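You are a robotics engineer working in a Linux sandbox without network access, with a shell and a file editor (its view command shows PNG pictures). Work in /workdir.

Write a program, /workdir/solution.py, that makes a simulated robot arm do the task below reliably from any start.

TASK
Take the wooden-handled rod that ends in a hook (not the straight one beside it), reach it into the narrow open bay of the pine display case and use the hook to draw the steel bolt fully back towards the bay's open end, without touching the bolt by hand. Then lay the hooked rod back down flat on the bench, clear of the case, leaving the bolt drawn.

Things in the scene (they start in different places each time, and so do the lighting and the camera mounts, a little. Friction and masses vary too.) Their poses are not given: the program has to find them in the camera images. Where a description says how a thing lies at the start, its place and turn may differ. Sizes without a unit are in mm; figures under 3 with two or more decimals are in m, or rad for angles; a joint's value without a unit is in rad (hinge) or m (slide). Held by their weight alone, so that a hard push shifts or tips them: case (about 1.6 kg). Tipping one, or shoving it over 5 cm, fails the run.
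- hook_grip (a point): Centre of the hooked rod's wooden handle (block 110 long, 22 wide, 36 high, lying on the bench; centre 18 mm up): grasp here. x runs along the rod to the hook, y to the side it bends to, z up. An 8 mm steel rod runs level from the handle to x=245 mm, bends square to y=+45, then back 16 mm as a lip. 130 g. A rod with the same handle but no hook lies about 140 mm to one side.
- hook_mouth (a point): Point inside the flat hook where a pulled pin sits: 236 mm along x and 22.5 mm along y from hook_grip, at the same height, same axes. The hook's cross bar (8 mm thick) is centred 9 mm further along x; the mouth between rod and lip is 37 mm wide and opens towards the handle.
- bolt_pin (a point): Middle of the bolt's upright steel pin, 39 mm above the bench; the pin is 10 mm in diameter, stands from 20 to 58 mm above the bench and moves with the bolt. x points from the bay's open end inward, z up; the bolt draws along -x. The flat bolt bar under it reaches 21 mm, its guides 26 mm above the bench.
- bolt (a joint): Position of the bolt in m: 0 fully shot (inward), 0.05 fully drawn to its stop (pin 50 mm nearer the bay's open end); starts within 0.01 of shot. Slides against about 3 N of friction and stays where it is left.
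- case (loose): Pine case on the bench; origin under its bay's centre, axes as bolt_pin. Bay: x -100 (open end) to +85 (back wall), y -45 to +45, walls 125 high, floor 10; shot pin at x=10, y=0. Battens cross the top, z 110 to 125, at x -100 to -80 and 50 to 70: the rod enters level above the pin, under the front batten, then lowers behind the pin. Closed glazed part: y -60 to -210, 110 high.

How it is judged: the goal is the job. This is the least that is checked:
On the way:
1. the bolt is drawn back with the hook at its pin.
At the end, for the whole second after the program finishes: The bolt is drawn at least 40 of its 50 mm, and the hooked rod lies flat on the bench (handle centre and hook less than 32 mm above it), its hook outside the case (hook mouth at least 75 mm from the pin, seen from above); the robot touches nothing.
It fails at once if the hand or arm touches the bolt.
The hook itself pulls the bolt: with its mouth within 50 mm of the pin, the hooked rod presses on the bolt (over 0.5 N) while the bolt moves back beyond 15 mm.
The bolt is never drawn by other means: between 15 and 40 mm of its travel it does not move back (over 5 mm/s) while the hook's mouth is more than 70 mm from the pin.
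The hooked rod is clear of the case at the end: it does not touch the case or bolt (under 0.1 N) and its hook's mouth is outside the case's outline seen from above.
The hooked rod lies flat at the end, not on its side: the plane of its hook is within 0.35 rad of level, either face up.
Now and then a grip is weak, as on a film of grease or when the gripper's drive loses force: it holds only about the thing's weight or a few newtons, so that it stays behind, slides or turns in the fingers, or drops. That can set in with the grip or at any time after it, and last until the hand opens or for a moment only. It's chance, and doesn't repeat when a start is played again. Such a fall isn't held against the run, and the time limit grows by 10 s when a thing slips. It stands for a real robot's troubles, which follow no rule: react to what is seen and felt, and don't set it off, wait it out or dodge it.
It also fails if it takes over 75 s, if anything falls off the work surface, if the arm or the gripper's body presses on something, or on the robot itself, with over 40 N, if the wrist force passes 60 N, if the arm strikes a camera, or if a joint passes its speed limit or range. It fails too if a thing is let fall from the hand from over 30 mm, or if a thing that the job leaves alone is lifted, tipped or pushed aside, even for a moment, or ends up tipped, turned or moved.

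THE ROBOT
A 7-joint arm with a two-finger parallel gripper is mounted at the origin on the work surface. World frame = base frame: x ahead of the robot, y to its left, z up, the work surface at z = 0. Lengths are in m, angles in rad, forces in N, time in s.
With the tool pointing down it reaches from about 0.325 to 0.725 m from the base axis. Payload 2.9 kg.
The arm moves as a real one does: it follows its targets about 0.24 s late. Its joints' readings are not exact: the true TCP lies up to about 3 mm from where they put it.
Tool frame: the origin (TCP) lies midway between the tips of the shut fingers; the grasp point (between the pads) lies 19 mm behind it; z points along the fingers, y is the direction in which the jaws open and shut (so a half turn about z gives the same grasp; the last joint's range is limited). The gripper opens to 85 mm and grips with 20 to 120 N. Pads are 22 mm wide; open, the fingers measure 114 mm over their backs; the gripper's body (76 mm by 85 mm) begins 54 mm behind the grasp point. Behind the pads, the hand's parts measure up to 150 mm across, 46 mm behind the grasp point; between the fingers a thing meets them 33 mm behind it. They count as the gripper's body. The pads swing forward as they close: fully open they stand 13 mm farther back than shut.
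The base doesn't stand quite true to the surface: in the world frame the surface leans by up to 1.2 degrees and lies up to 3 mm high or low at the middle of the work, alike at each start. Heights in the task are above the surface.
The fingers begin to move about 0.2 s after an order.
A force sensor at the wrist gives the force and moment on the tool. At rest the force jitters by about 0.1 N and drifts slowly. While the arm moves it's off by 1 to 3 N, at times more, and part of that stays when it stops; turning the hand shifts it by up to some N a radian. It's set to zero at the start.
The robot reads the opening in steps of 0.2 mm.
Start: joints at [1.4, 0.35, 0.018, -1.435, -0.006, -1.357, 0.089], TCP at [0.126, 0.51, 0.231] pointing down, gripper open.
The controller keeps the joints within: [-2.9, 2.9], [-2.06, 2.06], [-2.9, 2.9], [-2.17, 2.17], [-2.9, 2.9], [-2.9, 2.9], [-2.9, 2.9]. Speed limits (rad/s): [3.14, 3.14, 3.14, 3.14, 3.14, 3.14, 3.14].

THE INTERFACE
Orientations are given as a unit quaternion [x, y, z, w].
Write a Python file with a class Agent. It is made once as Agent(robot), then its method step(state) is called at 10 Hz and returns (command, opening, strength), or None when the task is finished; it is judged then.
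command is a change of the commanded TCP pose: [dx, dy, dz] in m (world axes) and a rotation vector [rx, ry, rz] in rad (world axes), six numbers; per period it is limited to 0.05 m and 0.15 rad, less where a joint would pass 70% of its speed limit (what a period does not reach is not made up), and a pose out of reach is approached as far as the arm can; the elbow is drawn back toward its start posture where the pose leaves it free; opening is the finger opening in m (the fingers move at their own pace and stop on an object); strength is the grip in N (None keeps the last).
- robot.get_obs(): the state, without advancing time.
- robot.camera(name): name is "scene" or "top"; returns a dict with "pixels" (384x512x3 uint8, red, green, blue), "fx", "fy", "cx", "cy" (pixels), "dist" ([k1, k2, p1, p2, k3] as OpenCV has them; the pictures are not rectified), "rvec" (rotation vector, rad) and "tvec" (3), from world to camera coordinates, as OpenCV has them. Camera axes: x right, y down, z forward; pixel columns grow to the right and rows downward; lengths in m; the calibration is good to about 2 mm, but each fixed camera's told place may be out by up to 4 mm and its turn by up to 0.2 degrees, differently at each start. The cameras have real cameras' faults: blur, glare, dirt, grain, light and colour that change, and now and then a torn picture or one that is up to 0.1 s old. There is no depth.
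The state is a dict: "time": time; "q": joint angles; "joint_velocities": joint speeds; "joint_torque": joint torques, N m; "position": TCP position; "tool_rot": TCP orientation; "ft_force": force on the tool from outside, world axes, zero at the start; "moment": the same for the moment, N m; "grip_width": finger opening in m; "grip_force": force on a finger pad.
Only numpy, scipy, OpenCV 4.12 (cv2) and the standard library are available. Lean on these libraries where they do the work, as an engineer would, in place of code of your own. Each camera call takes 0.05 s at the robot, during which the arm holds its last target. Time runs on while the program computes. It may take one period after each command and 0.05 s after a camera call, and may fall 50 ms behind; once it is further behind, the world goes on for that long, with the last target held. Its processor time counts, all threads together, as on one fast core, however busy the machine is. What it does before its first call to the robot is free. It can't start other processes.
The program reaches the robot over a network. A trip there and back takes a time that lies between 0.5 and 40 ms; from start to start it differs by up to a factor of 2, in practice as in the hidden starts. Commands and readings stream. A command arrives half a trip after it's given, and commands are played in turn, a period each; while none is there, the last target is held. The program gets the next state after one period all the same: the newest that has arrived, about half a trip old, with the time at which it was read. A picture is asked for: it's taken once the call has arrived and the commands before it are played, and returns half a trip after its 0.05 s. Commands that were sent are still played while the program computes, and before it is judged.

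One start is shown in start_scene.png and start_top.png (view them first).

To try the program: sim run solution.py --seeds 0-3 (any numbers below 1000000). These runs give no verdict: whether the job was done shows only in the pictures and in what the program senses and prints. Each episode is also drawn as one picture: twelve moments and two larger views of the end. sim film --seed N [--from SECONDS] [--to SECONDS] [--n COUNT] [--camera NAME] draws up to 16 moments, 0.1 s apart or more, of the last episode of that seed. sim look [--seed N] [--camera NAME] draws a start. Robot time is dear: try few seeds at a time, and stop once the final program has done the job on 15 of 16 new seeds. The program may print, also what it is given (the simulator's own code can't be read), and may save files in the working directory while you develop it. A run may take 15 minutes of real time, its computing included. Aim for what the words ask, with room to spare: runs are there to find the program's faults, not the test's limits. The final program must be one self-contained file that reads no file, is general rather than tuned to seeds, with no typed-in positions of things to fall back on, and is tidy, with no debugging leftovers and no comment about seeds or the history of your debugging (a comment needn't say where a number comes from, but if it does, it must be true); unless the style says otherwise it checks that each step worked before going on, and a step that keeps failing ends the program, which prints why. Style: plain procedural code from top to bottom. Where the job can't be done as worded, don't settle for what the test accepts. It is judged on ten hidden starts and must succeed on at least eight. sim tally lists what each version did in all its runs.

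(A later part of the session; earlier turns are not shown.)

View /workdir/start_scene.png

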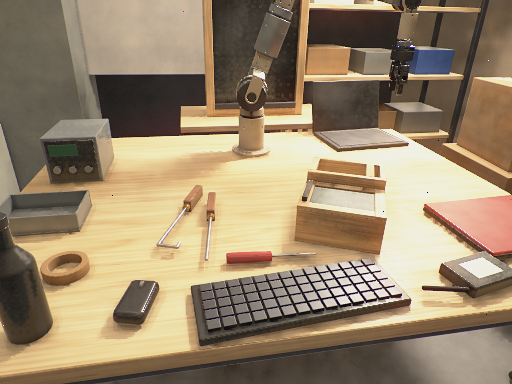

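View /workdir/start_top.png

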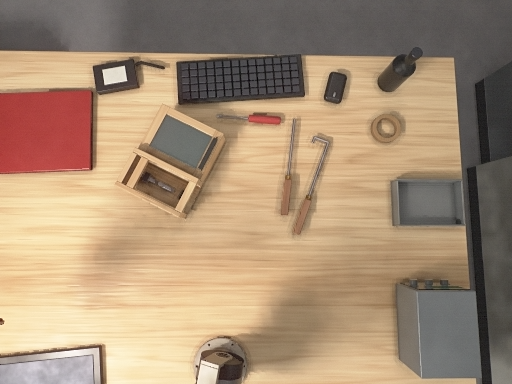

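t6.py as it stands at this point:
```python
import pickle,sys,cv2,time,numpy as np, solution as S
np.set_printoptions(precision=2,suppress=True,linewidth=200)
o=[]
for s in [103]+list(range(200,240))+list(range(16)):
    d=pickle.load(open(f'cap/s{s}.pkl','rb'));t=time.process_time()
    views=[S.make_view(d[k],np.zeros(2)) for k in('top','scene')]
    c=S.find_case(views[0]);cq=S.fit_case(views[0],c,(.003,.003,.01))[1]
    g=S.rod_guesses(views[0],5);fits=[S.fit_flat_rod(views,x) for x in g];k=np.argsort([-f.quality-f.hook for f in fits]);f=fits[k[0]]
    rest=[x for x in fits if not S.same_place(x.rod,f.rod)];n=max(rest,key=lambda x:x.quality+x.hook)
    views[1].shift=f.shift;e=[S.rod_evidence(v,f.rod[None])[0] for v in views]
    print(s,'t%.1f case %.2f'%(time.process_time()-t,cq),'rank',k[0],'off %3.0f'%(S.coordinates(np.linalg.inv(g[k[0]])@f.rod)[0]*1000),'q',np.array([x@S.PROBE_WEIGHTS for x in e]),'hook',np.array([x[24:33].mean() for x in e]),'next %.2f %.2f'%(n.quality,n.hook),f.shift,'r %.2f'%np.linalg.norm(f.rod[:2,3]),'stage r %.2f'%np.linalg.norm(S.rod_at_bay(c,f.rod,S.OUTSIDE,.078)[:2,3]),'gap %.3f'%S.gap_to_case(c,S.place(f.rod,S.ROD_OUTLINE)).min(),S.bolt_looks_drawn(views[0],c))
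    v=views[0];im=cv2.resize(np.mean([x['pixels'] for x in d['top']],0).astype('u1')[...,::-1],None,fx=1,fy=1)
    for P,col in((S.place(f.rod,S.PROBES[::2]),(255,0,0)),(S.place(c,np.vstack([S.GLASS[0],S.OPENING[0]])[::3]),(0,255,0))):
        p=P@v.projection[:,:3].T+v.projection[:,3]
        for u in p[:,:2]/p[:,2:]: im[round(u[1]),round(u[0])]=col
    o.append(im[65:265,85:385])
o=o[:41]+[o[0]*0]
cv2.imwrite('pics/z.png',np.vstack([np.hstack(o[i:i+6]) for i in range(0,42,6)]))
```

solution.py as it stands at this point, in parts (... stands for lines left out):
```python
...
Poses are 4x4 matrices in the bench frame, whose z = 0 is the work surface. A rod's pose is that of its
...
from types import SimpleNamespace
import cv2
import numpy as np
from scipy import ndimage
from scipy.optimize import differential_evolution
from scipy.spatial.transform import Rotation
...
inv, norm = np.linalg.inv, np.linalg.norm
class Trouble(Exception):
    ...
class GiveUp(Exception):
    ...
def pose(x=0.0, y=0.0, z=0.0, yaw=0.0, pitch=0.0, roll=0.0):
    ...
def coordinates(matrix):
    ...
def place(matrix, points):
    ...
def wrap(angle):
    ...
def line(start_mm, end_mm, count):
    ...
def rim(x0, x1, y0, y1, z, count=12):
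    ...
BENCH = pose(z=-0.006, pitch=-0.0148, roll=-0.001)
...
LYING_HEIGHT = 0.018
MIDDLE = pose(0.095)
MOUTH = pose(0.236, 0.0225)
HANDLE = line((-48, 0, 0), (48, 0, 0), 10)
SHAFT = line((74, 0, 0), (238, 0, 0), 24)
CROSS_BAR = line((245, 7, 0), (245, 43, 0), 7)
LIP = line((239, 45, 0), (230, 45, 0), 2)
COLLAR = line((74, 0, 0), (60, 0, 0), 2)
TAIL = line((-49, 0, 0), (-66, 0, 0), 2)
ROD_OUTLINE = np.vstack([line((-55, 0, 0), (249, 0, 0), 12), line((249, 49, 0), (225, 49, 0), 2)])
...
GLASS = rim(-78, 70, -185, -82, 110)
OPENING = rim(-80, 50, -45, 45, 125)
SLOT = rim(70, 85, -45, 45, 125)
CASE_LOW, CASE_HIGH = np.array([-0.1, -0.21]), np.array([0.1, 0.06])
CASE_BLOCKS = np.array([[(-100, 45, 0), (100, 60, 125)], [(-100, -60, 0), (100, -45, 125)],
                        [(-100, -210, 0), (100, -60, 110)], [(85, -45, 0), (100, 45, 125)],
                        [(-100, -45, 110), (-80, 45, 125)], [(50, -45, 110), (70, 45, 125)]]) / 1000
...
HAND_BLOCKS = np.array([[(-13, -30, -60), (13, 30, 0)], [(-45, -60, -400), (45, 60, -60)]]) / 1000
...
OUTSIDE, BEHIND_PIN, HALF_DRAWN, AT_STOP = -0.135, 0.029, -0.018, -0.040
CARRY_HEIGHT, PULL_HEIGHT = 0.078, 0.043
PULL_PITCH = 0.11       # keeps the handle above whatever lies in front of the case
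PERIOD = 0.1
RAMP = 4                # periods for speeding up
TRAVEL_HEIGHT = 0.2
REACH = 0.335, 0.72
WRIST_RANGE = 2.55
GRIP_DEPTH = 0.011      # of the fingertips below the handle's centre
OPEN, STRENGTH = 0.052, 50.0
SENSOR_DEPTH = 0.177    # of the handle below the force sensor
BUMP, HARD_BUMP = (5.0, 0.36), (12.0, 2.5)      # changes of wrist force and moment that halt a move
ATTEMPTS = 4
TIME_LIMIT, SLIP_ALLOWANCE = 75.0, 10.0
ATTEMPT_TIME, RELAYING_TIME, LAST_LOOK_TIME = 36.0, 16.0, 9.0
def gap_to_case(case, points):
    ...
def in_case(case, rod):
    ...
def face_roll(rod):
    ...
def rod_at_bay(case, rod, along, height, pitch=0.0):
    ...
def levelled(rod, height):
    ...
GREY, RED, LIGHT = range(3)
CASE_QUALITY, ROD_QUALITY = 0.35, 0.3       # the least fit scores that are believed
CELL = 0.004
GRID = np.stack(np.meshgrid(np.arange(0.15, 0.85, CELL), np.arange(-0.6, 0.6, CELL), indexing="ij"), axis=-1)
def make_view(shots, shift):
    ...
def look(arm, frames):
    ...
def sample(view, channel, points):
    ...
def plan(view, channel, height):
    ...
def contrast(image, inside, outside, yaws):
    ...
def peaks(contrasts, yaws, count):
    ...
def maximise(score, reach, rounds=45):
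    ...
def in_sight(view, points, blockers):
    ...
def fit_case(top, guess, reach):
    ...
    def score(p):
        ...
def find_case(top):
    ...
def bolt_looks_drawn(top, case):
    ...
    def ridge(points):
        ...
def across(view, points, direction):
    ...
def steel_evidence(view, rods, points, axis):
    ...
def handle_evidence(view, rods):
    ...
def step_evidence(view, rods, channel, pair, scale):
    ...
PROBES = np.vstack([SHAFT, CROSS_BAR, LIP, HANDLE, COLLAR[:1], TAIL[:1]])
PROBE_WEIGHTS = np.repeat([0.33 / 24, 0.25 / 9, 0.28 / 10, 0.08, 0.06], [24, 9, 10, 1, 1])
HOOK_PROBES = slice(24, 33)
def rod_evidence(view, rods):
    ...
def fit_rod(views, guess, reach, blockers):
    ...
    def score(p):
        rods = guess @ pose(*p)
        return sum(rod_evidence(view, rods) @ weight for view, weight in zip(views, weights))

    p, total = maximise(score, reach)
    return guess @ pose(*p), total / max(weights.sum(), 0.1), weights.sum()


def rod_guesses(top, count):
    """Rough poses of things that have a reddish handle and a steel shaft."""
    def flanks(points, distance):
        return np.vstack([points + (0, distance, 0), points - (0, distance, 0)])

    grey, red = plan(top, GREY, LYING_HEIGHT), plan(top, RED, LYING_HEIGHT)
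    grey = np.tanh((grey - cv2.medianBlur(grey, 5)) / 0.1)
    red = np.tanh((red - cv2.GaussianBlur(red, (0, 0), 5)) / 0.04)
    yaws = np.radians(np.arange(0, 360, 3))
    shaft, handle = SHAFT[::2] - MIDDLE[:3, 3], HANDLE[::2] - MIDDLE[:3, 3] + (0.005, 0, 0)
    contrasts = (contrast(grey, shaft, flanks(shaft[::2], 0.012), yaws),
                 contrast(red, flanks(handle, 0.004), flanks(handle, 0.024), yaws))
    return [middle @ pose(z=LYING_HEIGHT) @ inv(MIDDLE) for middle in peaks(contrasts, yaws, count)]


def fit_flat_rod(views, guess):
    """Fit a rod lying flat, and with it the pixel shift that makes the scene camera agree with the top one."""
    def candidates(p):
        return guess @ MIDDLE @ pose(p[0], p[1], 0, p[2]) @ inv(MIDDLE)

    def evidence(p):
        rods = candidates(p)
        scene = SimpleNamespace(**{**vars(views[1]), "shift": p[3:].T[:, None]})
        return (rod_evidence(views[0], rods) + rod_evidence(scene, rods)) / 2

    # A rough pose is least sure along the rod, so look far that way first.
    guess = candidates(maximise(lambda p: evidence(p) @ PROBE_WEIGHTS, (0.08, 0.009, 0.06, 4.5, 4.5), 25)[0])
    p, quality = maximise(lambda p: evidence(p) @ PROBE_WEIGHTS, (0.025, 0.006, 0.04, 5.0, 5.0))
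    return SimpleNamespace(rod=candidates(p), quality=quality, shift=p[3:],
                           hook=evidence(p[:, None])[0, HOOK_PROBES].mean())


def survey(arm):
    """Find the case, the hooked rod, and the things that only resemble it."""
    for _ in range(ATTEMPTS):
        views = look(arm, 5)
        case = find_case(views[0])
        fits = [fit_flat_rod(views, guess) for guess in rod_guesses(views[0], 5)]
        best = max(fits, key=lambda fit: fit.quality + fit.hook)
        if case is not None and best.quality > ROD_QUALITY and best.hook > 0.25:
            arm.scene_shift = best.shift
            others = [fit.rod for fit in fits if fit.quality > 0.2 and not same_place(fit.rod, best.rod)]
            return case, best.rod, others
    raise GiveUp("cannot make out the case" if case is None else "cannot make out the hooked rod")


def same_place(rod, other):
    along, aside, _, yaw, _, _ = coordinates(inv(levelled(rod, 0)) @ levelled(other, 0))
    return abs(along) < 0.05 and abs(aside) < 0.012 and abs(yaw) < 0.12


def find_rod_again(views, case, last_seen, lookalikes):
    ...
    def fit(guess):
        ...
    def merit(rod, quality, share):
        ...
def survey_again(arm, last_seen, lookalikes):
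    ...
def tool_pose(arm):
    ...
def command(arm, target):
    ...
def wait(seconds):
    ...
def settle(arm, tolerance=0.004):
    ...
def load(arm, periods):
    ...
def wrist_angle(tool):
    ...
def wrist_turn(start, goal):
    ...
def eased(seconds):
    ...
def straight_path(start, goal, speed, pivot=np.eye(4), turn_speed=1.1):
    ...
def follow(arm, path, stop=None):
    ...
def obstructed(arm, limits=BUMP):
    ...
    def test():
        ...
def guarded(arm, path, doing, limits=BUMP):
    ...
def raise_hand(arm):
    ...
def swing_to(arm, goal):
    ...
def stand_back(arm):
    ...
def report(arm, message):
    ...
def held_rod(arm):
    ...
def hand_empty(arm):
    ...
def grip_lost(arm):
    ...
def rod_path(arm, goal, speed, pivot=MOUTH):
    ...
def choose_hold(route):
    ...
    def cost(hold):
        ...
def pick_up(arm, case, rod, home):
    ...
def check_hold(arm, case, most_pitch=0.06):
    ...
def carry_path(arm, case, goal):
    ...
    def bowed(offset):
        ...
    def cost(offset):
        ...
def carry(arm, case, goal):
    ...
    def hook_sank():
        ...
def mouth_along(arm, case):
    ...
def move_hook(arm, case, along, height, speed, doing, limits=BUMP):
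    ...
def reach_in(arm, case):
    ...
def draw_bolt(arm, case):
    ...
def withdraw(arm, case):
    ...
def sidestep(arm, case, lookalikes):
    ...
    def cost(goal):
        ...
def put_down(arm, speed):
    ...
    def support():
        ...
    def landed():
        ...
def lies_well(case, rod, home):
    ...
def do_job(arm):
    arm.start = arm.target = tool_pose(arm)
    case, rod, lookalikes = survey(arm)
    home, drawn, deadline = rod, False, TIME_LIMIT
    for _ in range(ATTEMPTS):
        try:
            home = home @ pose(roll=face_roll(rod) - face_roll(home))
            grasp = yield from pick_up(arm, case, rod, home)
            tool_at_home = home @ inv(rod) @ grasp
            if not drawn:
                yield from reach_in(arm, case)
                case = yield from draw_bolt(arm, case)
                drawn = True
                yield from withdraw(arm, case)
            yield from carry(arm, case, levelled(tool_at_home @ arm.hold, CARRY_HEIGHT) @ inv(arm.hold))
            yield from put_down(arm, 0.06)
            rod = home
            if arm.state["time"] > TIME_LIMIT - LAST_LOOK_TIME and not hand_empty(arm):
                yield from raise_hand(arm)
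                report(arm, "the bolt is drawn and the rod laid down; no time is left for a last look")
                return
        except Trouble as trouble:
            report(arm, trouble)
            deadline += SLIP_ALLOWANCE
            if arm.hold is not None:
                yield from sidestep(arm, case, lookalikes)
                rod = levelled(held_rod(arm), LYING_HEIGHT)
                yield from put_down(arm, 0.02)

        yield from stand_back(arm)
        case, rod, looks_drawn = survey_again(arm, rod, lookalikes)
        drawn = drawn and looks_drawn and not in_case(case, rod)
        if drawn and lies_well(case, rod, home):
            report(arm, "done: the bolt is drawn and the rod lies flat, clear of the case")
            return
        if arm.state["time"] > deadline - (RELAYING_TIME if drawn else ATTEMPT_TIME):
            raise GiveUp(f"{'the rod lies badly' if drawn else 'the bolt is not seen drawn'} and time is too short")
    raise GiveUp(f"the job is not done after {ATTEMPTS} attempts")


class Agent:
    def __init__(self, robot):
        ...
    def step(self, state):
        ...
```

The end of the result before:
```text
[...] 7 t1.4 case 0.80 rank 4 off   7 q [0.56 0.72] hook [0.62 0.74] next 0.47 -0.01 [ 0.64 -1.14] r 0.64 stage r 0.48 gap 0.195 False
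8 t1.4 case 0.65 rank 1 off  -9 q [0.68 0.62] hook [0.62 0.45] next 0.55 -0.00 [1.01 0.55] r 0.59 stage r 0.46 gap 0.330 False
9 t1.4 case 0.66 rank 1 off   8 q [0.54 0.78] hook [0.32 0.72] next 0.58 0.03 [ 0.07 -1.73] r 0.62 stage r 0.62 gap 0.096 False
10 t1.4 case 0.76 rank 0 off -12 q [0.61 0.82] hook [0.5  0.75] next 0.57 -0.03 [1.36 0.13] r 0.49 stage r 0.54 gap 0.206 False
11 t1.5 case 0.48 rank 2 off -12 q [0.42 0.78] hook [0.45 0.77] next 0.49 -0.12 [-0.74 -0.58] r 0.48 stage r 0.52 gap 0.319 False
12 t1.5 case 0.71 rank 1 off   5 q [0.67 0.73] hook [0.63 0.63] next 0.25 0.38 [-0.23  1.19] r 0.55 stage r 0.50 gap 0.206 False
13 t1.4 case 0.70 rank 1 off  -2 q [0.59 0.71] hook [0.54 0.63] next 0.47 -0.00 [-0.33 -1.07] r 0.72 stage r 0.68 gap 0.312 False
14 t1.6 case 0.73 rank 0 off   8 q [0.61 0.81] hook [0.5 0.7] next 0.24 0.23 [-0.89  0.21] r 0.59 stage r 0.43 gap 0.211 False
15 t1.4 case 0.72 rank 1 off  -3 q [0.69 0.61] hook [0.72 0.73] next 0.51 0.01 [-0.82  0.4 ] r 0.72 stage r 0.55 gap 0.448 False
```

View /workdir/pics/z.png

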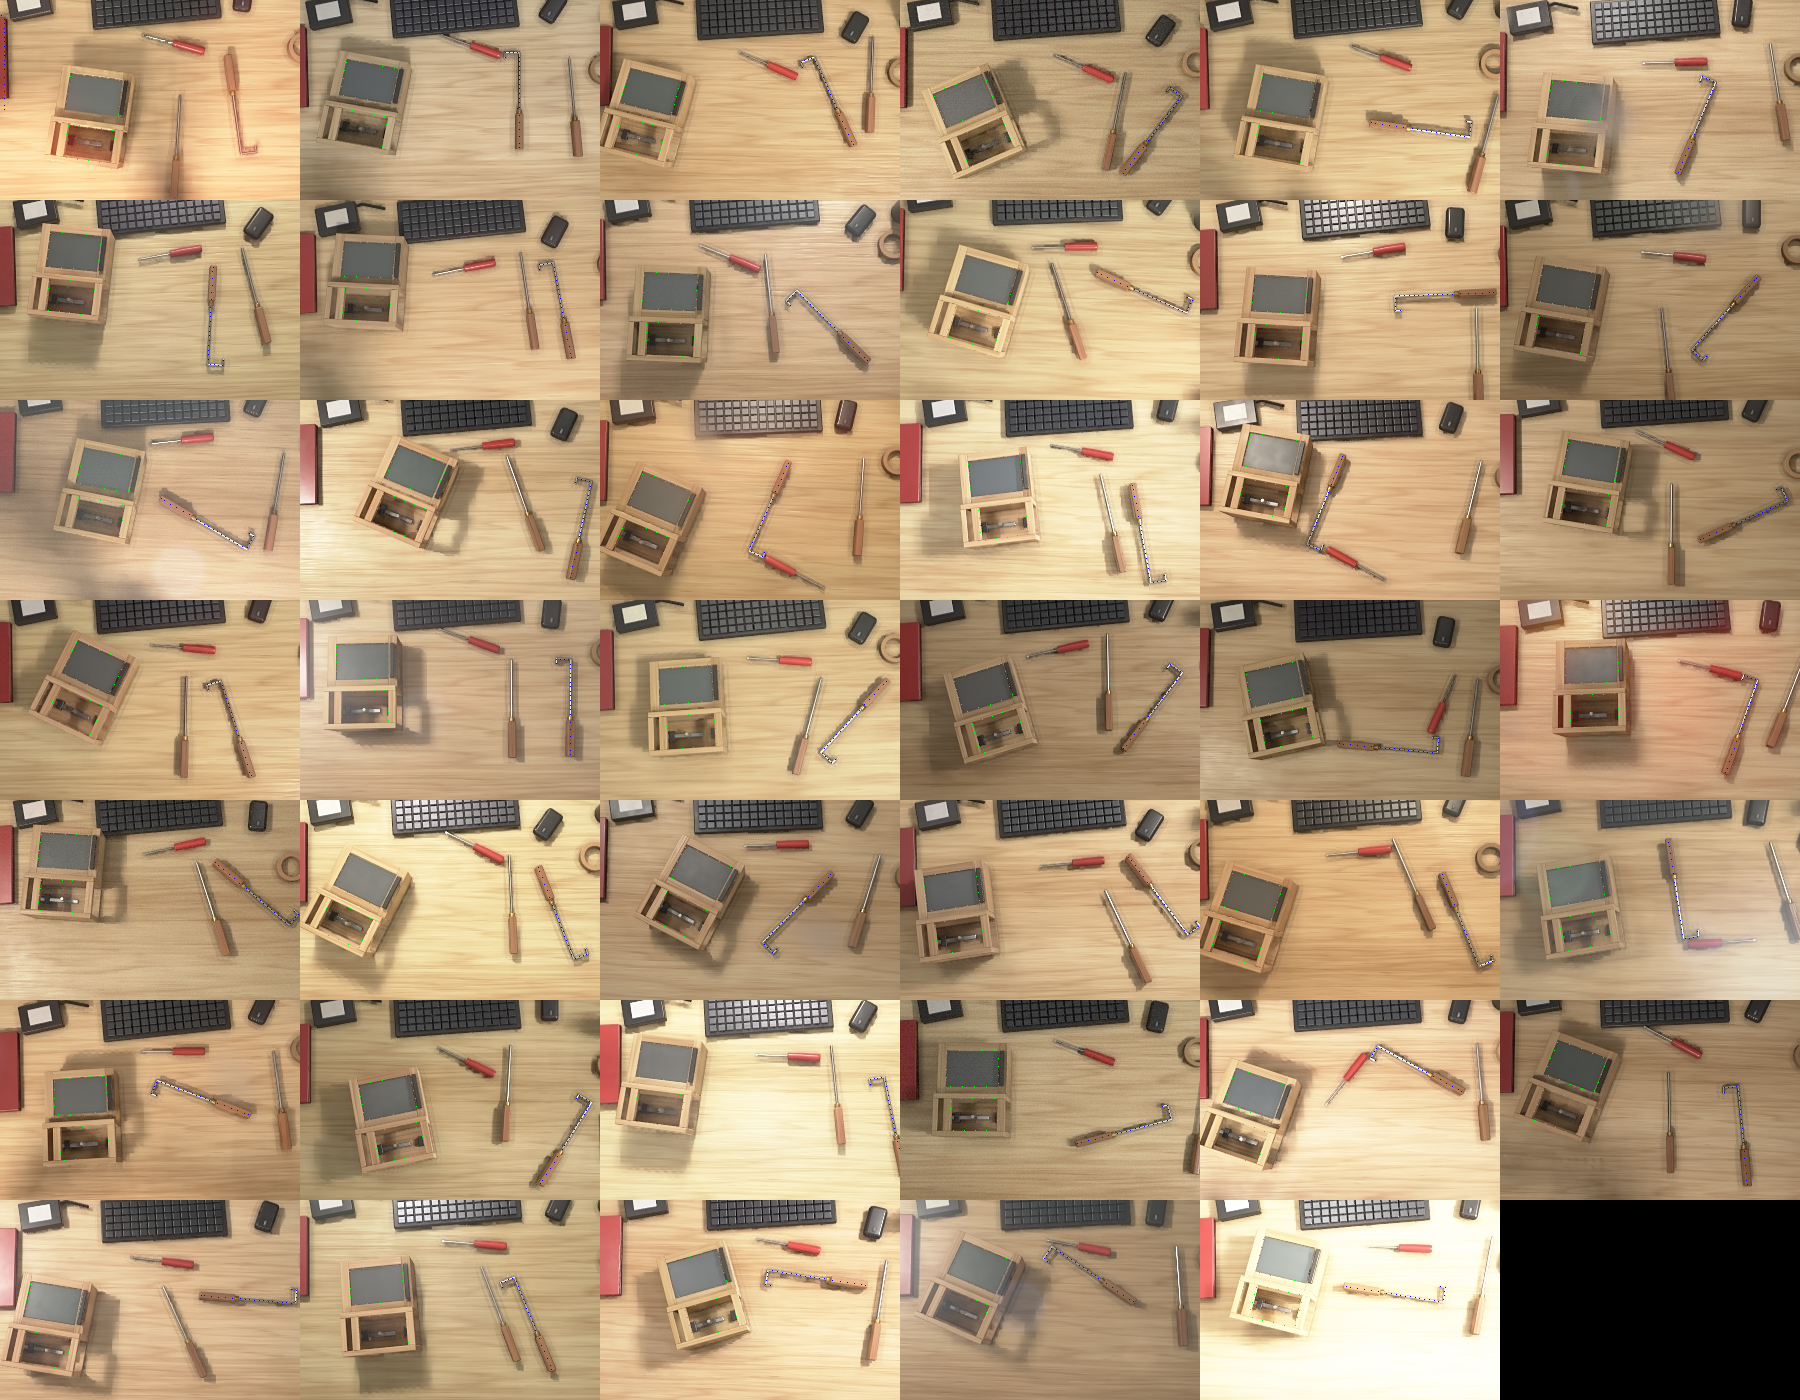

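```bash
cd /workdir; python3 - <<'E'
s=open('solution.py').read()
def sub(a,b,new):
    global s
    i=s.index(a); j=s.index(b,i); s=s[:i]+new+s[j:]
def rep(a,b):
    global s
    assert a in s,a; s=s.replace(a,b)
sub('def rod_guesses','def fit_flat_rod','''def rod_guesses(view, count):
    """Rough poses of things that have a reddish handle and a steel shaft."""
    def stripe(image, points, width):
        """The contrast of a line against the nearer in colour of its two flanks."""
        return map(np.minimum, *(contrast(image, points, points + (0, side, 0), yaws) for side in (width, -width)))

    grey, red = plan(view, GREY, LYING_HEIGHT), plan(view, RED, LYING_HEIGHT)
    grey = np.tanh((grey - cv2.medianBlur(grey, 5)) / 0.1)
    red = np.tanh((red - cv2.GaussianBlur(red, (0, 0), 5)) / 0.04)
    yaws = np.radians(np.arange(0, 360, 3))
    contrasts = stripe(grey, SHAFT[::2] - MIDDLE[:3, 3], 0.012), stripe(red, HANDLE - MIDDLE[:3, 3], 0.026)
    return [middle @ pose(z=LYING_HEIGHT) @ inv(MIDDLE) for middle in peaks(contrasts, yaws, count)]


''')
sub('def survey(arm)','def same_place','''def resting_place(top, case, rod):
    """Where to lay the rod back: where it lies now, moved a little away from anything that crowds it."""
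    outline = np.vstack([ROD_OUTLINE, CROSS_BAR, line((0, -20, 0), (0, 20, 0), 2)])
    taken = np.zeros(GRID.shape[:2], bool)
    for channel, margin in ((GREY, 0.12), (RED, 0.1)):
        image = plan(top, channel, LYING_HEIGHT)
        taken |= image - np.median(image) > margin
    local = place(inv(rod), np.dstack([GRID, np.zeros(GRID.shape[:2])]))
    for (x0, y0), (x1, y1) in (((-70, -22), (70, 22)), ((70, -10), (255, 10)), ((220, 0), (255, 55))):
        taken &= ~((local[..., :2] * 1000 > (x0, y0)) & (local[..., :2] * 1000 < (x1, y1))).all(axis=-1)
    room = ndimage.distance_transform_edt(~taken) * CELL

    def cost(shift):
        points = place(shift @ rod, outline)
        gaps = ndimage.map_coordinates(room, ((points[:, :2] - GRID[0, 0]) / CELL).T, order=1, mode="nearest")
        gap = min(gaps.min(), gap_to_case(case, points).min())
        return max(0.022 - gap, 0) + 0.3 * norm(shift[:3, 3])

    steps = np.linspace(-0.016, 0.016, 9)
    return min((pose(dx, dy) for dx in steps for dy in steps), key=cost) @ rod


def survey(arm):
    """Find the case, the hooked rod, a place to lay it back, and the things that only resemble it."""
    for _ in range(ATTEMPTS):
        views = look(arm, 5)
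        case, fits = find_case(views[0]), []
        for view in views:
            fits += [fit_flat_rod(views, guess) for guess in rod_guesses(view, 5)]
            best = max(fits, key=lambda fit: fit.quality + fit.hook)
            if best.quality > 0.55 and best.hook > 0.45:
                break
        if case is not None and best.quality > ROD_QUALITY and best.hook > 0.25:
            arm.scene_shift = best.shift
            others = [fit.rod for fit in fits if fit.quality > 0.2 and not same_place(fit.rod, best.rod)]
            return case, best.rod, resting_place(views[0], case, best.rod), others
    raise GiveUp("cannot make out the case" if case is None else "cannot make out the hooked rod")


''')
rep('''    case, rod, lookalikes = survey(arm)
    home, drawn, deadline = rod, False, TIME_LIMIT''','''    case, rod, home, lookalikes = survey(arm)
    drawn, deadline = False, TIME_LIMIT''')
open('solution.py','w').write(s)
s=open('t6.py').read()
rep("o=o[:41]","o=o[:41]");rep("'gap %.3f'%S.gap_to_case(c,S.place(f.rod,S.ROD_OUTLINE)).min(),S.bolt_looks_drawn(views[0],c)","'home',(S.resting_place(views[0],c,f.rod)-f.rod)[:2,3]*1000,'scene rank',[S.same_place(x,f.rod) for x in S.rod_guesses(views[1],5)+[f.rod]].index(True)")
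open('t6.py','w').write(s)
E
python3 t6.py; python3 - <<'E'
import pickle,cv2,numpy as np
f=lambda s:cv2.resize(np.mean([x['pixels'] for x in pickle.load(open(f'cap/s{s}.pkl','rb'))['scene']],0).astype('u1')[130:300,90:400,::-1],None,fx=2.2,fy=2.2,interpolation=2)
cv2.imwrite('pics/z.png',np.vstack([np.hstack([f(203),f(219)]),np.hstack([f(236),f(234)])]))
E
```

View /workdir/pics/z.png

```text
103 t2.2 case 0.75 rank 3 off -60 q [0.39 0.49] hook [-0.   -0.01] next 0.30 -0.01 [-3.94  0.03] r 0.33 stage r 0.45 home [0. 0.] scene rank 1
200 t1.5 case 0.70 rank 0 off  -8 q [0.58 0.76] hook [0.55 0.82] next 0.49 0.02 [ 1.53 -0.84] r 0.53 stage r 0.46 home [  0. -16.] scene rank 0
201 t1.5 case 0.66 rank 0 off  -6 q [0.72 0.79] hook [0.71 0.76] next 0.33 0.52 [-0.45 -1.15] r 0.59 stage r 0.41 home [ 4. -4.] scene rank 1
202 t1.4 case 0.78 rank 0 off  -4 q [0.65 0.83] hook [0.55 0.68] next 0.51 0.03 [1.83 0.27] r 0.50 stage r 0.64 home [0. 0.] scene rank 2
203 t1.4 case 0.75 rank 0 off  -8 q [0.73 0.24] hook [0.65 0.21] next 0.35 -0.05 [-3.02 -0.42] r 0.52 stage r 0.44 home [0. 0.] scene rank 5
204 t1.4 case 0.72 rank 0 off  -7 q [0.67 0.76] hook [0.51 0.81] next 0.40 0.54 [ 0.74 -0.86] r 0.45 stage r 0.47 home [0. 0.] scene rank 0
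205 t1.7 case 0.72 rank 1 off  -8 q [0.6  0.73] hook [0.54 0.86] next 0.56 0.00 [-1.47 -1.81] r 0.65 stage r 0.57 home [0. 0.] scene rank 1
206 t1.5 case 0.65 rank 0 off  -2 q [0.65 0.81] hook [0.6  0.82] next 0.52 0.03 [-0.78 -1.44] r 0.58 stage r 0.58 home [0. 0.] scene rank 0
207 t1.4 case 0.76 rank 2 off  -6 q [0.53 0.76] hook [0.46 0.67] next 0.29 0.22 [ 0.15 -1.01] r 0.54 stage r 0.48 home [0. 0.] scene rank 5
208 t1.7 case 0.67 rank 0 off -11 q [0.64 0.82] hook [0.52 0.73] next 0.55 -0.05 [ 0.95 -0.56] r 0.66 stage r 0.44 home [0. 0.] scene rank 5
209 t1.4 case 0.76 rank 0 off   0 q [0.62 0.58] hook [0.55 0.64] next 0.45 0.04 [ 1.65 -1.95] r 0.71 stage r 0.48 home [0. 0.] scene rank 5
210 t1.5 case 0.73 rank 1 off   3 q [0.64 0.74] hook [0.61 0.72] next 0.49 -0.02 [ 2.48 -1.17] r 0.68 stage r 0.45 home [0. 0.] scene rank 5
211 t1.5 case 0.60 rank 0 off  -5 q [0.62 0.71] hook [0.52 0.67] next 0.52 -0.06 [-0.51 -0.05] r 0.54 stage r 0.50 home [0. 0.] scene rank 5
212 t1.5 case 0.79 rank 1 off   1 q [0.65 0.78] hook [0.49 0.78] next 0.54 -0.06 [ 1.87 -2.39] r 0.54 stage r 0.45 home [0. 0.] scene rank 1
213 t1.5 case 0.69 rank 1 off  -4 q [0.69 0.7 ] hook [0.7  0.79] next 0.56 0.01 [-0.76  1.25] r 0.66 stage r 0.33 home [ 8. 12.] scene rank 1
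214 t1.5 case 0.67 rank 0 off  11 q [0.66 0.5 ] hook [0.58 0.64] next 0.41 -0.06 [0.55 0.68] r 0.63 stage r 0.61 home [0. 0.] scene rank 1
215 t1.4 case 0.75 rank 1 off   3 q [0.63 0.64] hook [0.59 0.75] next 0.30 0.26 [1.61 0.11] r 0.68 stage r 0.55 home [ 4. 12.] scene rank 0
216 t1.4 case 0.78 rank 1 off  -6 q [0.65 0.84] hook [0.62 0.76] next 0.53 -0.02 [-2.55 -0.71] r 0.49 stage r 0.52 home [0. 0.] scene rank 5
217 t1.5 case 0.69 rank 0 off -11 q [0.63 0.77] hook [0.73 0.76] next 0.54 0.05 [-0.67  0.03] r 0.48 stage r 0.42 home [0. 0.] scene rank 1
218 t1.6 case 0.68 rank 1 off  -2 q [0.62 0.75] hook [0.39 0.78] next 0.53 -0.00 [ 3.11 -2.69] r 0.59 stage r 0.57 home [0. 0.] scene rank 1
219 t1.5 case 0.75 rank 0 off  10 q [0.73 0.33] hook [0.66 0.19] next 0.33 0.04 [ 0.88 -0.27] r 0.71 stage r 0.56 home [0. 0.] scene rank 5
220 t1.6 case 0.61 rank 1 off   0 q [0.67 0.83] hook [0.59 0.9 ] next 0.60 0.02 [ 0.08 -1.43] r 0.51 stage r 0.62 home [0. 0.] scene rank 5
221 t1.5 case 0.79 rank 1 off   0 q [0.62 0.84] hook [0.6  0.79] next 0.53 -0.07 [-1.56  0.86] r 0.45 stage r 0.62 home [-12.   0.] scene rank 5
222 t1.6 case 0.74 rank 0 off  -7 q [0.65 0.78] hook [0.44 0.78] next 0.35 0.58 [ 1.24 -0.57] r 0.48 stage r 0.61 home [ -4. -16.] scene rank 0
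223 t1.5 case 0.71 rank 1 off  -3 q [0.69 0.69] hook [0.58 0.68] next 0.50 0.01 [-2.    0.35] r 0.70 stage r 0.57 home [0. 0.] scene rank 5
224 t1.5 case 0.70 rank 1 off   7 q [0.66 0.65] hook [0.57 0.82] next 0.33 0.11 [-1.83  0.1 ] r 0.70 stage r 0.36 home [0. 0.] scene rank 1
225 t1.5 case 0.73 rank 2 off  -2 q [0.62 0.74] hook [0.58 0.62] next 0.22 0.27 [2.09 0.23] r 0.67 stage r 0.42 home [0. 0.] scene rank 5
226 t1.4 case 0.67 rank 1 off   4 q [0.72 0.76] hook [0.6  0.73] next 0.58 -0.04 [ 1.75 -1.55] r 0.72 stage r 0.55 home [0. 0.] scene rank 2
227 t1.6 case 0.67 rank 1 off  -8 q [0.65 0.72] hook [0.76 0.79] next 0.52 0.04 [-0.42 -0.08] r 0.67 stage r 0.35 home [0. 0.] scene rank 0
228 t1.6 case 0.62 rank 0 off   9 q [0.47 0.68] hook [0.33 0.75] next 0.31 0.10 [ 0.06 -1.21] r 0.68 stage r 0.57 home [16.  0.] scene rank 1
229 t1.5 case 0.76 rank 1 off  -5 q [0.7  0.86] hook [0.61 0.84] next 0.59 0.01 [-1.2  0.9] r 0.60 stage r 0.52 home [0. 0.] scene rank 5
230 t1.4 case 0.60 rank 0 off  -8 q [0.69 0.78] hook [0.6  0.76] next 0.58 0.00 [ 0.25 -1.49] r 0.49 stage r 0.59 home [0. 0.] scene rank 3
231 t1.4 case 0.72 rank 0 off   0 q [0.64 0.81] hook [0.49 0.87] next 0.52 -0.05 [-0.26 -1.73] r 0.61 stage r 0.53 home [0. 0.] scene rank 0
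232 t1.5 case 0.69 rank 1 off  -8 q [0.67 0.79] hook [0.59 0.8 ] next 0.51 -0.03 [0.05 0.1 ] r 0.45 stage r 0.55 home [0. 0.] scene rank 5
233 t1.4 case 0.74 rank 0 off  -5 q [0.69 0.55] hook [0.62 0.63] next 0.44 0.03 [-1.36 -0.49] r 0.69 stage r 0.35 home [ -4. -16.] scene rank 5
234 t1.4 case 0.69 rank 0 off  -1 q [0.62 0.45] hook [0.58 0.65] next 0.38 0.02 [ 2.2 -1.8] r 0.47 stage r 0.42 home [0. 0.] scene rank 2
235 t1.5 case 0.71 rank 1 off  -0 q [0.55 0.81] hook [0.55 0.7 ] next 0.51 -0.01 [-0.31 -0.96] r 0.65 stage r 0.41 home [0. 0.] scene rank 5
236 t1.5 case 0.77 rank 0 off  -9 q [0.69 0.44] hook [0.63 0.47] next 0.41 -0.01 [0.32 0.52] r 0.51 stage r 0.55 home [0. 0.] scene rank 4
237 t1.6 case 0.70 rank 1 off  -8 q [0.64 0.86] hook [0.71 0.85] next 0.54 -0.10 [-2.95 -0.55] r 0.68 stage r 0.67 home [0. 0.] scene rank 5
238 t1.5 case 0.65 rank 1 off   5 q [0.53 0.83] hook [0.49 0.82] next 0.39 0.58 [0.95 0.03] r 0.63 stage r 0.41 home [0. 0.] scene rank 5
239 t1.4 case 0.57 rank 1 off   4 q [0.57 0.73] hook [0.67 0.72] next 0.47 0.03 [2.61 0.12] r 0.59 stage r 0.50 home [0. 0.] scene rank 5
0 t1.6 case 0.71 rank 1 off  -1 q [0.67 0.73] hook [0.51 0.75] next 0.57 -0.05 [-1.1 -3.7] r 0.51 stage r 0.60 home [0. 0.] scene rank 1
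1 t1.5 case 0.71 rank 0 off   2 q [0.69 0.85] hook [0.52 0.77] next 0.50 -0.02 [-2.34  1.87] r 0.67 stage r 0.49 home [0. 0.] scene rank 5
2 t1.7 case 0.79 rank 1 off   4 q [0.6 0.7] hook [0.44 0.73] next 0.52 0.03 [ 1.72 -0.28] r 0.69 stage r 0.53 home [0. 0.] scene rank 2
3 t1.6 case 0.77 rank 1 off  -1 q [0.53 0.7 ] hook [0.4  0.75] next 0.48 0.02 [ 0.   -0.78] r 0.58 stage r 0.58 home [0. 0.] scene rank 2
4 t1.4 case 0.68 rank 0 off   7 q [0.73 0.81] hook [0.68 0.72] next 0.50 -0.01 [ 0.7  -1.69] r 0.54 stage r 0.54 home [0. 0.] scene rank 0
5 t1.6 case 0.70 rank 0 off  -5 q [0.6  0.85] hook [0.56 0.83] next 0.54 -0.03 [-0.36 -0.25] r 0.60 stage r 0.48 home [0. 0.] scene rank 5
6 t1.5 case 0.70 rank 1 off  -1 q [0.65 0.66] hook [0.6  0.77] next 0.45 -0.01 [ 0.12 -0.62] r 0.64 stage r 0.59 home [0. 0.] scene rank 2
7 t1.4 case 0.80 rank 2 off   7 q [0.56 0.72] hook [0.62 0.74] next 0.47 -0.02 [ 0.64 -1.14] r 0.64 stage r 0.48 home [0. 0.] scene rank 5
8 t1.4 case 0.65 rank 1 off   2 q [0.68 0.62] hook [0.62 0.45] next 0.55 -0.00 [0.92 0.56] r 0.59 stage r 0.46 home [0. 0.] scene rank 5
9 t1.5 case 0.66 rank 1 off  -4 q [0.54 0.78] hook [0.32 0.72] next 0.58 0.02 [ 0.19 -1.82] r 0.62 stage r 0.62 home [-12.  -8.] scene rank 5
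10 t1.5 case 0.76 rank 1 off  -4 q [0.61 0.81] hook [0.49 0.76] next 0.56 -0.03 [1.85 0.02] r 0.49 stage r 0.54 home [0. 0.] scene rank 5
11 t1.5 case 0.48 rank 2 off -12 q [0.42 0.78] hook [0.45 0.77] next 0.49 -0.12 [-0.74 -0.58] r 0.48 stage r 0.52 home [0. 0.] scene rank 1
12 t1.5 case 0.71 rank 1 off  14 q [0.67 0.73] hook [0.62 0.63] next 0.55 -0.01 [-0.42  1.3 ] r 0.55 stage r 0.50 home [0. 0.] scene rank 5
13 t1.6 case 0.70 rank 1 off  -2 q [0.59 0.71] hook [0.54 0.63] next 0.47 -0.00 [-0.33 -1.07] r 0.72 stage r 0.68 home [0. 0.] scene rank 2
14 t1.6 case 0.73 rank 0 off  -4 q [0.61 0.81] hook [0.5 0.7] next 0.39 0.48 [-0.89  0.19] r 0.59 stage r 0.43 home [0. 0.] scene rank 5
15 t1.3 case 0.72 rank 1 off  -3 q [0.69 0.61] hook [0.72 0.73] next 0.51 0.01 [-0.82  0.4 ] r 0.72 stage r 0.55 home [0. 0.] scene rank 2
```

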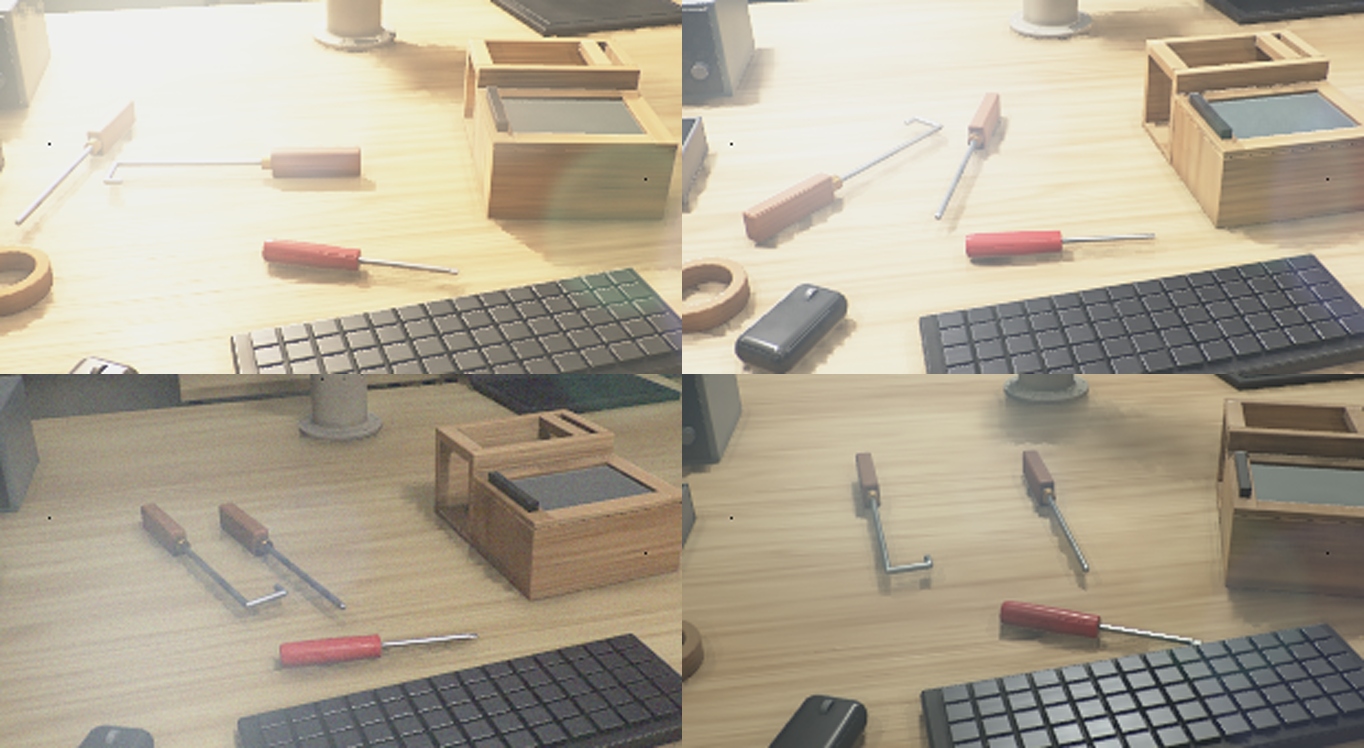

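```bash
cd /workdir; cat solution.py devtail.py > dev.py; for s in 103 203 213 228; do sim run dev.py --seeds $s; done
```

```text
seed 103: stopped at 75.00 s: out of time (75.0 s, 3.19 s of it while the program computed)
  peaks (forces smoothed over 0.04 s; joint_speed as a share of its limit): {'wrist_N': 20.89, 'joint_speed': 0.87}
  printed:
      rod 15.5 0.44 0.8 [ 13.4   2.1 -14.    1.6  28.8   0. ]
      rod 20.7 0.46 0.45 [ 35.   -3.9 -13.9   1.4  83.1   0. ]
    20.7 s: the rod has slipped in the fingers
      rod 30.9 0.4 0.72 [ 21.   -2.2 -11.6  -3.8 -69.9   0. ]
      rod 30.9 0.43 0.71 [  3.1   0.6 -11.6  -1.4 -69.6   0. ]
      rod 30.9 0.43 0.61 [-19.8   0.9  12.  -10.1 -21.7   0. ]
      rod 30.9 0.44 0.71 [-18.4 -12.    7.8  10.3  37.9  -0. ]
      rod 40.5 0.44 0.39 [-15.2  -1.3 -14.    2.   62.4  -0. ]
      rod 43.7 0.31 0.5 [23.   0.8  0.4 -1.5 71.9  0. ]
    43.7 s: the rod has slipped in the fingers
      rod 53.8 0.42 0.72 [ 14.5  -0.3 -11.9  12.2  -3.    0. ]
      rod 53.8 0.43 0.71 [  5.8  -3.8 -12.   14.3  -2.    0. ]
      rod 53.8 0.44 0.64 [  2.    3.4  12.  -14.5 -10.   -0. ]
      rod 53.8 0.37 0.71 [  1.2 -12.   -1.1 -64.1 -10.4   0. ]
      rod 63.5 0.36 0.5 [-13.6   0.1 -13.9   1.8   0.7  -0. ]
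      rod 66.4 0.34 0.48 [ -7.   -0.9 -14.    1.6   7.3   0. ]
      rod 69.4 0.31 0.53 [27.3 -0.6 -6.4  0.  41.5 -0. ]
    69.4 s: the rod has slipped in the fingers
seed 103 drawn, picture: /workdir/pics/film_81_103.png
1 run
seed 203: ran (46.26 s, 2.58 s of it while the program computed)
  peaks (forces smoothed over 0.04 s; joint_speed as a share of its limit): {'wrist_N': 14.52, 'joint_speed': 0.39}
  printed:
      rod 14.9 0.47 0.8 [ 6.3  4.6 -3.1  0.9  5.2  0. ]
      rod 20.1 0.49 0.46 [ 2.4 -1.1 -3.5  1.5 10.8 -0. ]
      rod 23.4 0.47 0.47 [ -2.    1.4  -4.9   0.4 -23.5  -0. ]
      case 0.63 [ 0.  -0.7  0.   2.7  0.   0. ]
      rod 25.9 0.4 0.53 [ 0.6 -0.7 -4.6  1.7 -7.1  0. ]
      case 0.73 [-5.4  0.5  0.  19.5  0.   0. ]
    25.9 s: pulled the pin to x = -38 mm with 4.3 N; the case gave 5 mm
      rod 31.0 0.46 0.82 [-1.5 -0.4 -3.1  1.9 17.4 -0. ]
      rod 43.4 0.5 1.0 [ -0.5   1.5  -3.1  -3.9 -21.2   0. ]
      rod 43.4 0.5 1.0 [ -8.2   3.9  -2.6 -19.4 -18.3   0. ]
      rod 43.4 0.37 1.0 [-10.5  -3.3   3.5  14.5  15.9  -0. ]
      rod 43.4 0.38 1.0 [-13.6  -6.4  -1.2  41.8  -6.2   0. ]
      rod 43.4 0.16 1.0 [ 25.9  -8.   -8.8 -68.9  57.4   0. ]
      rod 43.4 0.16 1.0 [ 24.8   7.1  11.2  67.8 -69.2  -0. ]
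      rod 43.4 0.15 1.0 [35.  -7.6  4.  19.5 26.8 -0. ]
    43.4 s: done: the bolt is drawn and the rod lies flat, clear of the case
    log 63226 43.4417
seed 203 drawn, picture: /workdir/pics/film_82_203.png
1 run
seed 213: ran (42.2 s, 0.59 s of it while the program computed)
  peaks (forces smoothed over 0.04 s; joint_speed as a share of its limit): {'wrist_N': 10.86, 'joint_speed': 0.34}
  printed:
      rod 13.4 0.74 0.8 [-4.   4.4 -0.5 -0.9 11.5 -0. ]
      rod 18.7 0.7 0.43 [ 1.2  1.1 -2.  -0.7 -8.3  0. ]
      rod 22.0 0.75 0.5 [-1.2 -0.6 -1.4 -0.2  2.3 -0. ]
      case 0.68 [ 0.7  0.8  0.  -8.7  0.   0. ]
      rod 24.5 0.76 0.51 [ 0.2 -0.3 -1.  -1.7  4.6 -0. ]
      case 0.69 [-3.8 -0.5  0.  19.4  0.   0. ]
    24.5 s: pulled the pin to x = -40 mm with 4.1 N; the case gave 3 mm
      rod 29.3 0.67 0.79 [ 0.1  0.9 -0.4 -1.9  1.5 -0. ]
      rod 40.1 0.71 1.0 [ 0.  -0.   5.5  2.5 27.2  0. ]
    40.1 s: done: the bolt is drawn and the rod lies flat, clear of the case
    log 05971 40.0917
seed 213 drawn, picture: /workdir/pics/film_83_213.png
1 run
seed 228: stopped at 4.22 s: the force at the wrist passed 60 N (4.22 s, 0.45 s of it while the program computed)
  peaks (forces smoothed over 0.04 s; joint_speed as a share of its limit): {'wrist_N': 61.09, 'joint_speed': 0.53}
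seed 228 drawn, picture: /workdir/pics/film_84_228.png
1 run
```

View /workdir/pics/film_84_228.png

```bash
cd /workdir; cat > t7.py <<'E'
import pickle,sys,cv2,numpy as np, solution as S
np.set_printoptions(precision=3,suppress=True,linewidth=200)
d=pickle.load(open('cap/s103.pkl','rb'))
views=[S.make_view(d[k],np.zeros(2)) for k in('top','scene')]
for v in views:
  for g in S.rod_guesses(v,5):
    f=S.fit_flat_rod(views,g);print(S.coordinates(g)[[0,1,3]],S.coordinates(f.rod)[[0,1,3]],round(f.quality,2),round(f.hook,2),f.shift)
v=views[0];o=[]
px=np.mean([x['pixels'] for x in d['top']],0).astype('u1')[90:250,270:370,::-1]
for m,k in zip(v.maps,(400,600,200)): m=m[90:250,270:370];o.append(cv2.cvtColor(np.clip(128+(m-np.median(m))*k,0,255).astype('u1'),8))
cv2.imwrite('pics/z.png',cv2.resize(np.hstack([px]+o),None,fx=3.5,fy=3.5,interpolation=2))
E
python3 t7.py
```

View /workdir/pics/z.png

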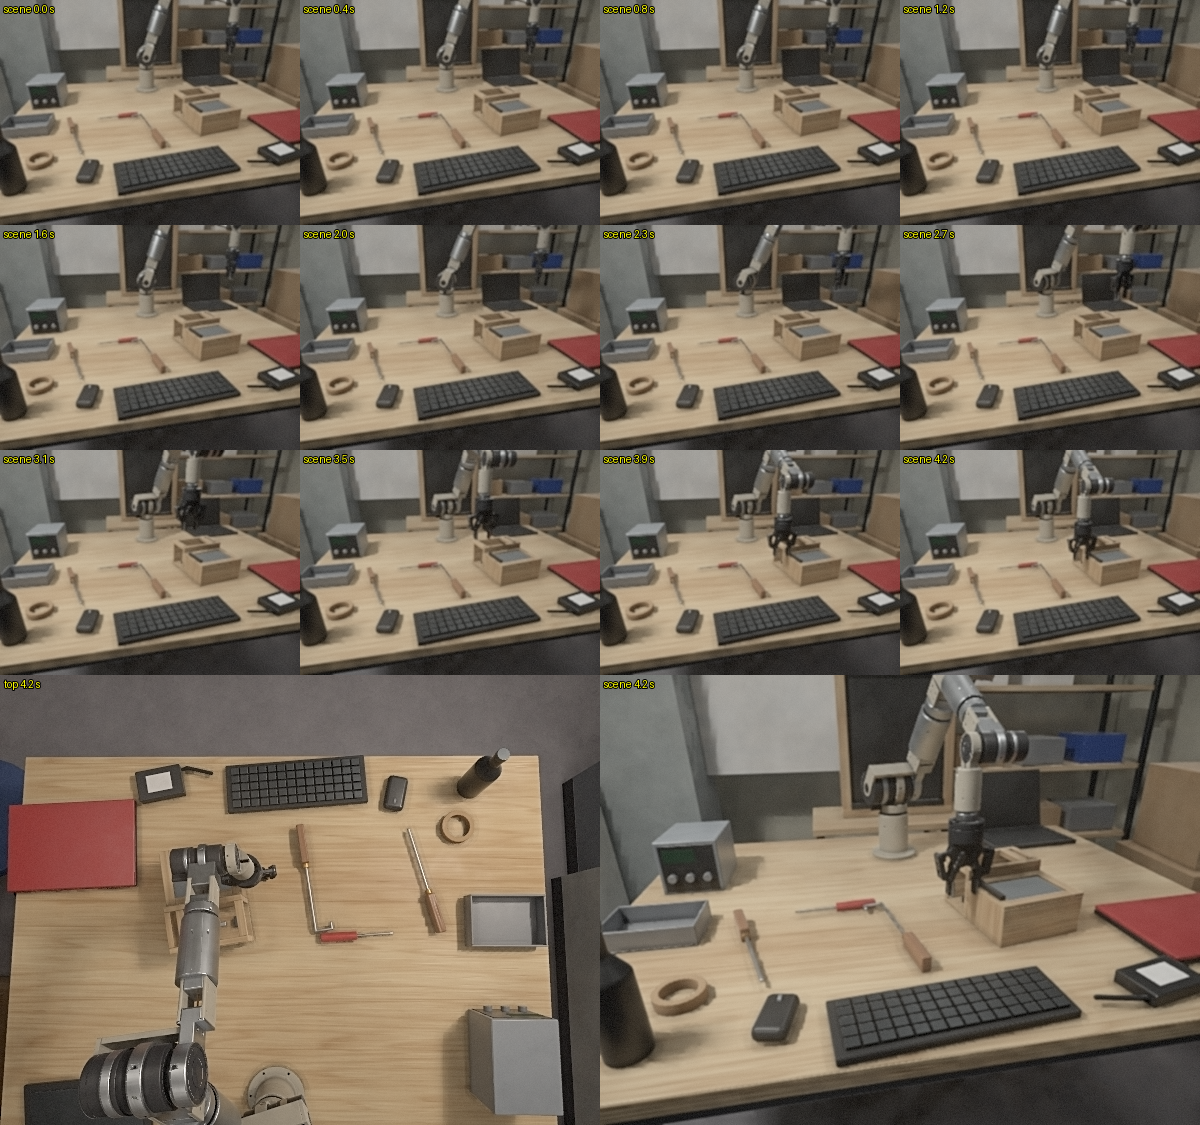

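```text
[ 0.701 -0.166  1.257] [ 0.706 -0.155  1.277] 0.3 -0.01 [-0.612  1.992]
[ 0.436 -0.286  0.105] [ 0.441 -0.291  0.148] 0.2 0.01 [-4.133  0.681]
[ 0.319 -0.099 -0.052] [ 0.319 -0.094 -0.082] 0.44 -0.01 [-3.835  0.064]
[ 0.379 -0.103 -0.052] [ 0.32  -0.094 -0.082] 0.44 -0.01 [-3.944  0.029]
[ 0.737 -0.103 -2.042] [ 0.712 -0.143 -1.962] 0.25 -0.01 [-4.993 -2.187]
[ 0.62  -0.278 -3.037] [ 0.661 -0.281 -3.023] 0.38 0.37 [ 3.048 -4.88 ]
[ 0.307 -0.107 -0.052] [ 0.32  -0.094 -0.082] 0.44 -0.01 [-3.957  0.017]
[ 0.713 -0.18   1.309] [ 0.706 -0.155  1.274] 0.3 -0.01 [-0.575  1.864]
[ 0.817 -0.017 -1.518] [ 0.809  0.028 -1.492] 0.21 0.05 [-1.247  0.942]
[ 0.813  0.031 -1.518] [ 0.809  0.028 -1.493] 0.21 0.05 [-1.68   0.752]
```

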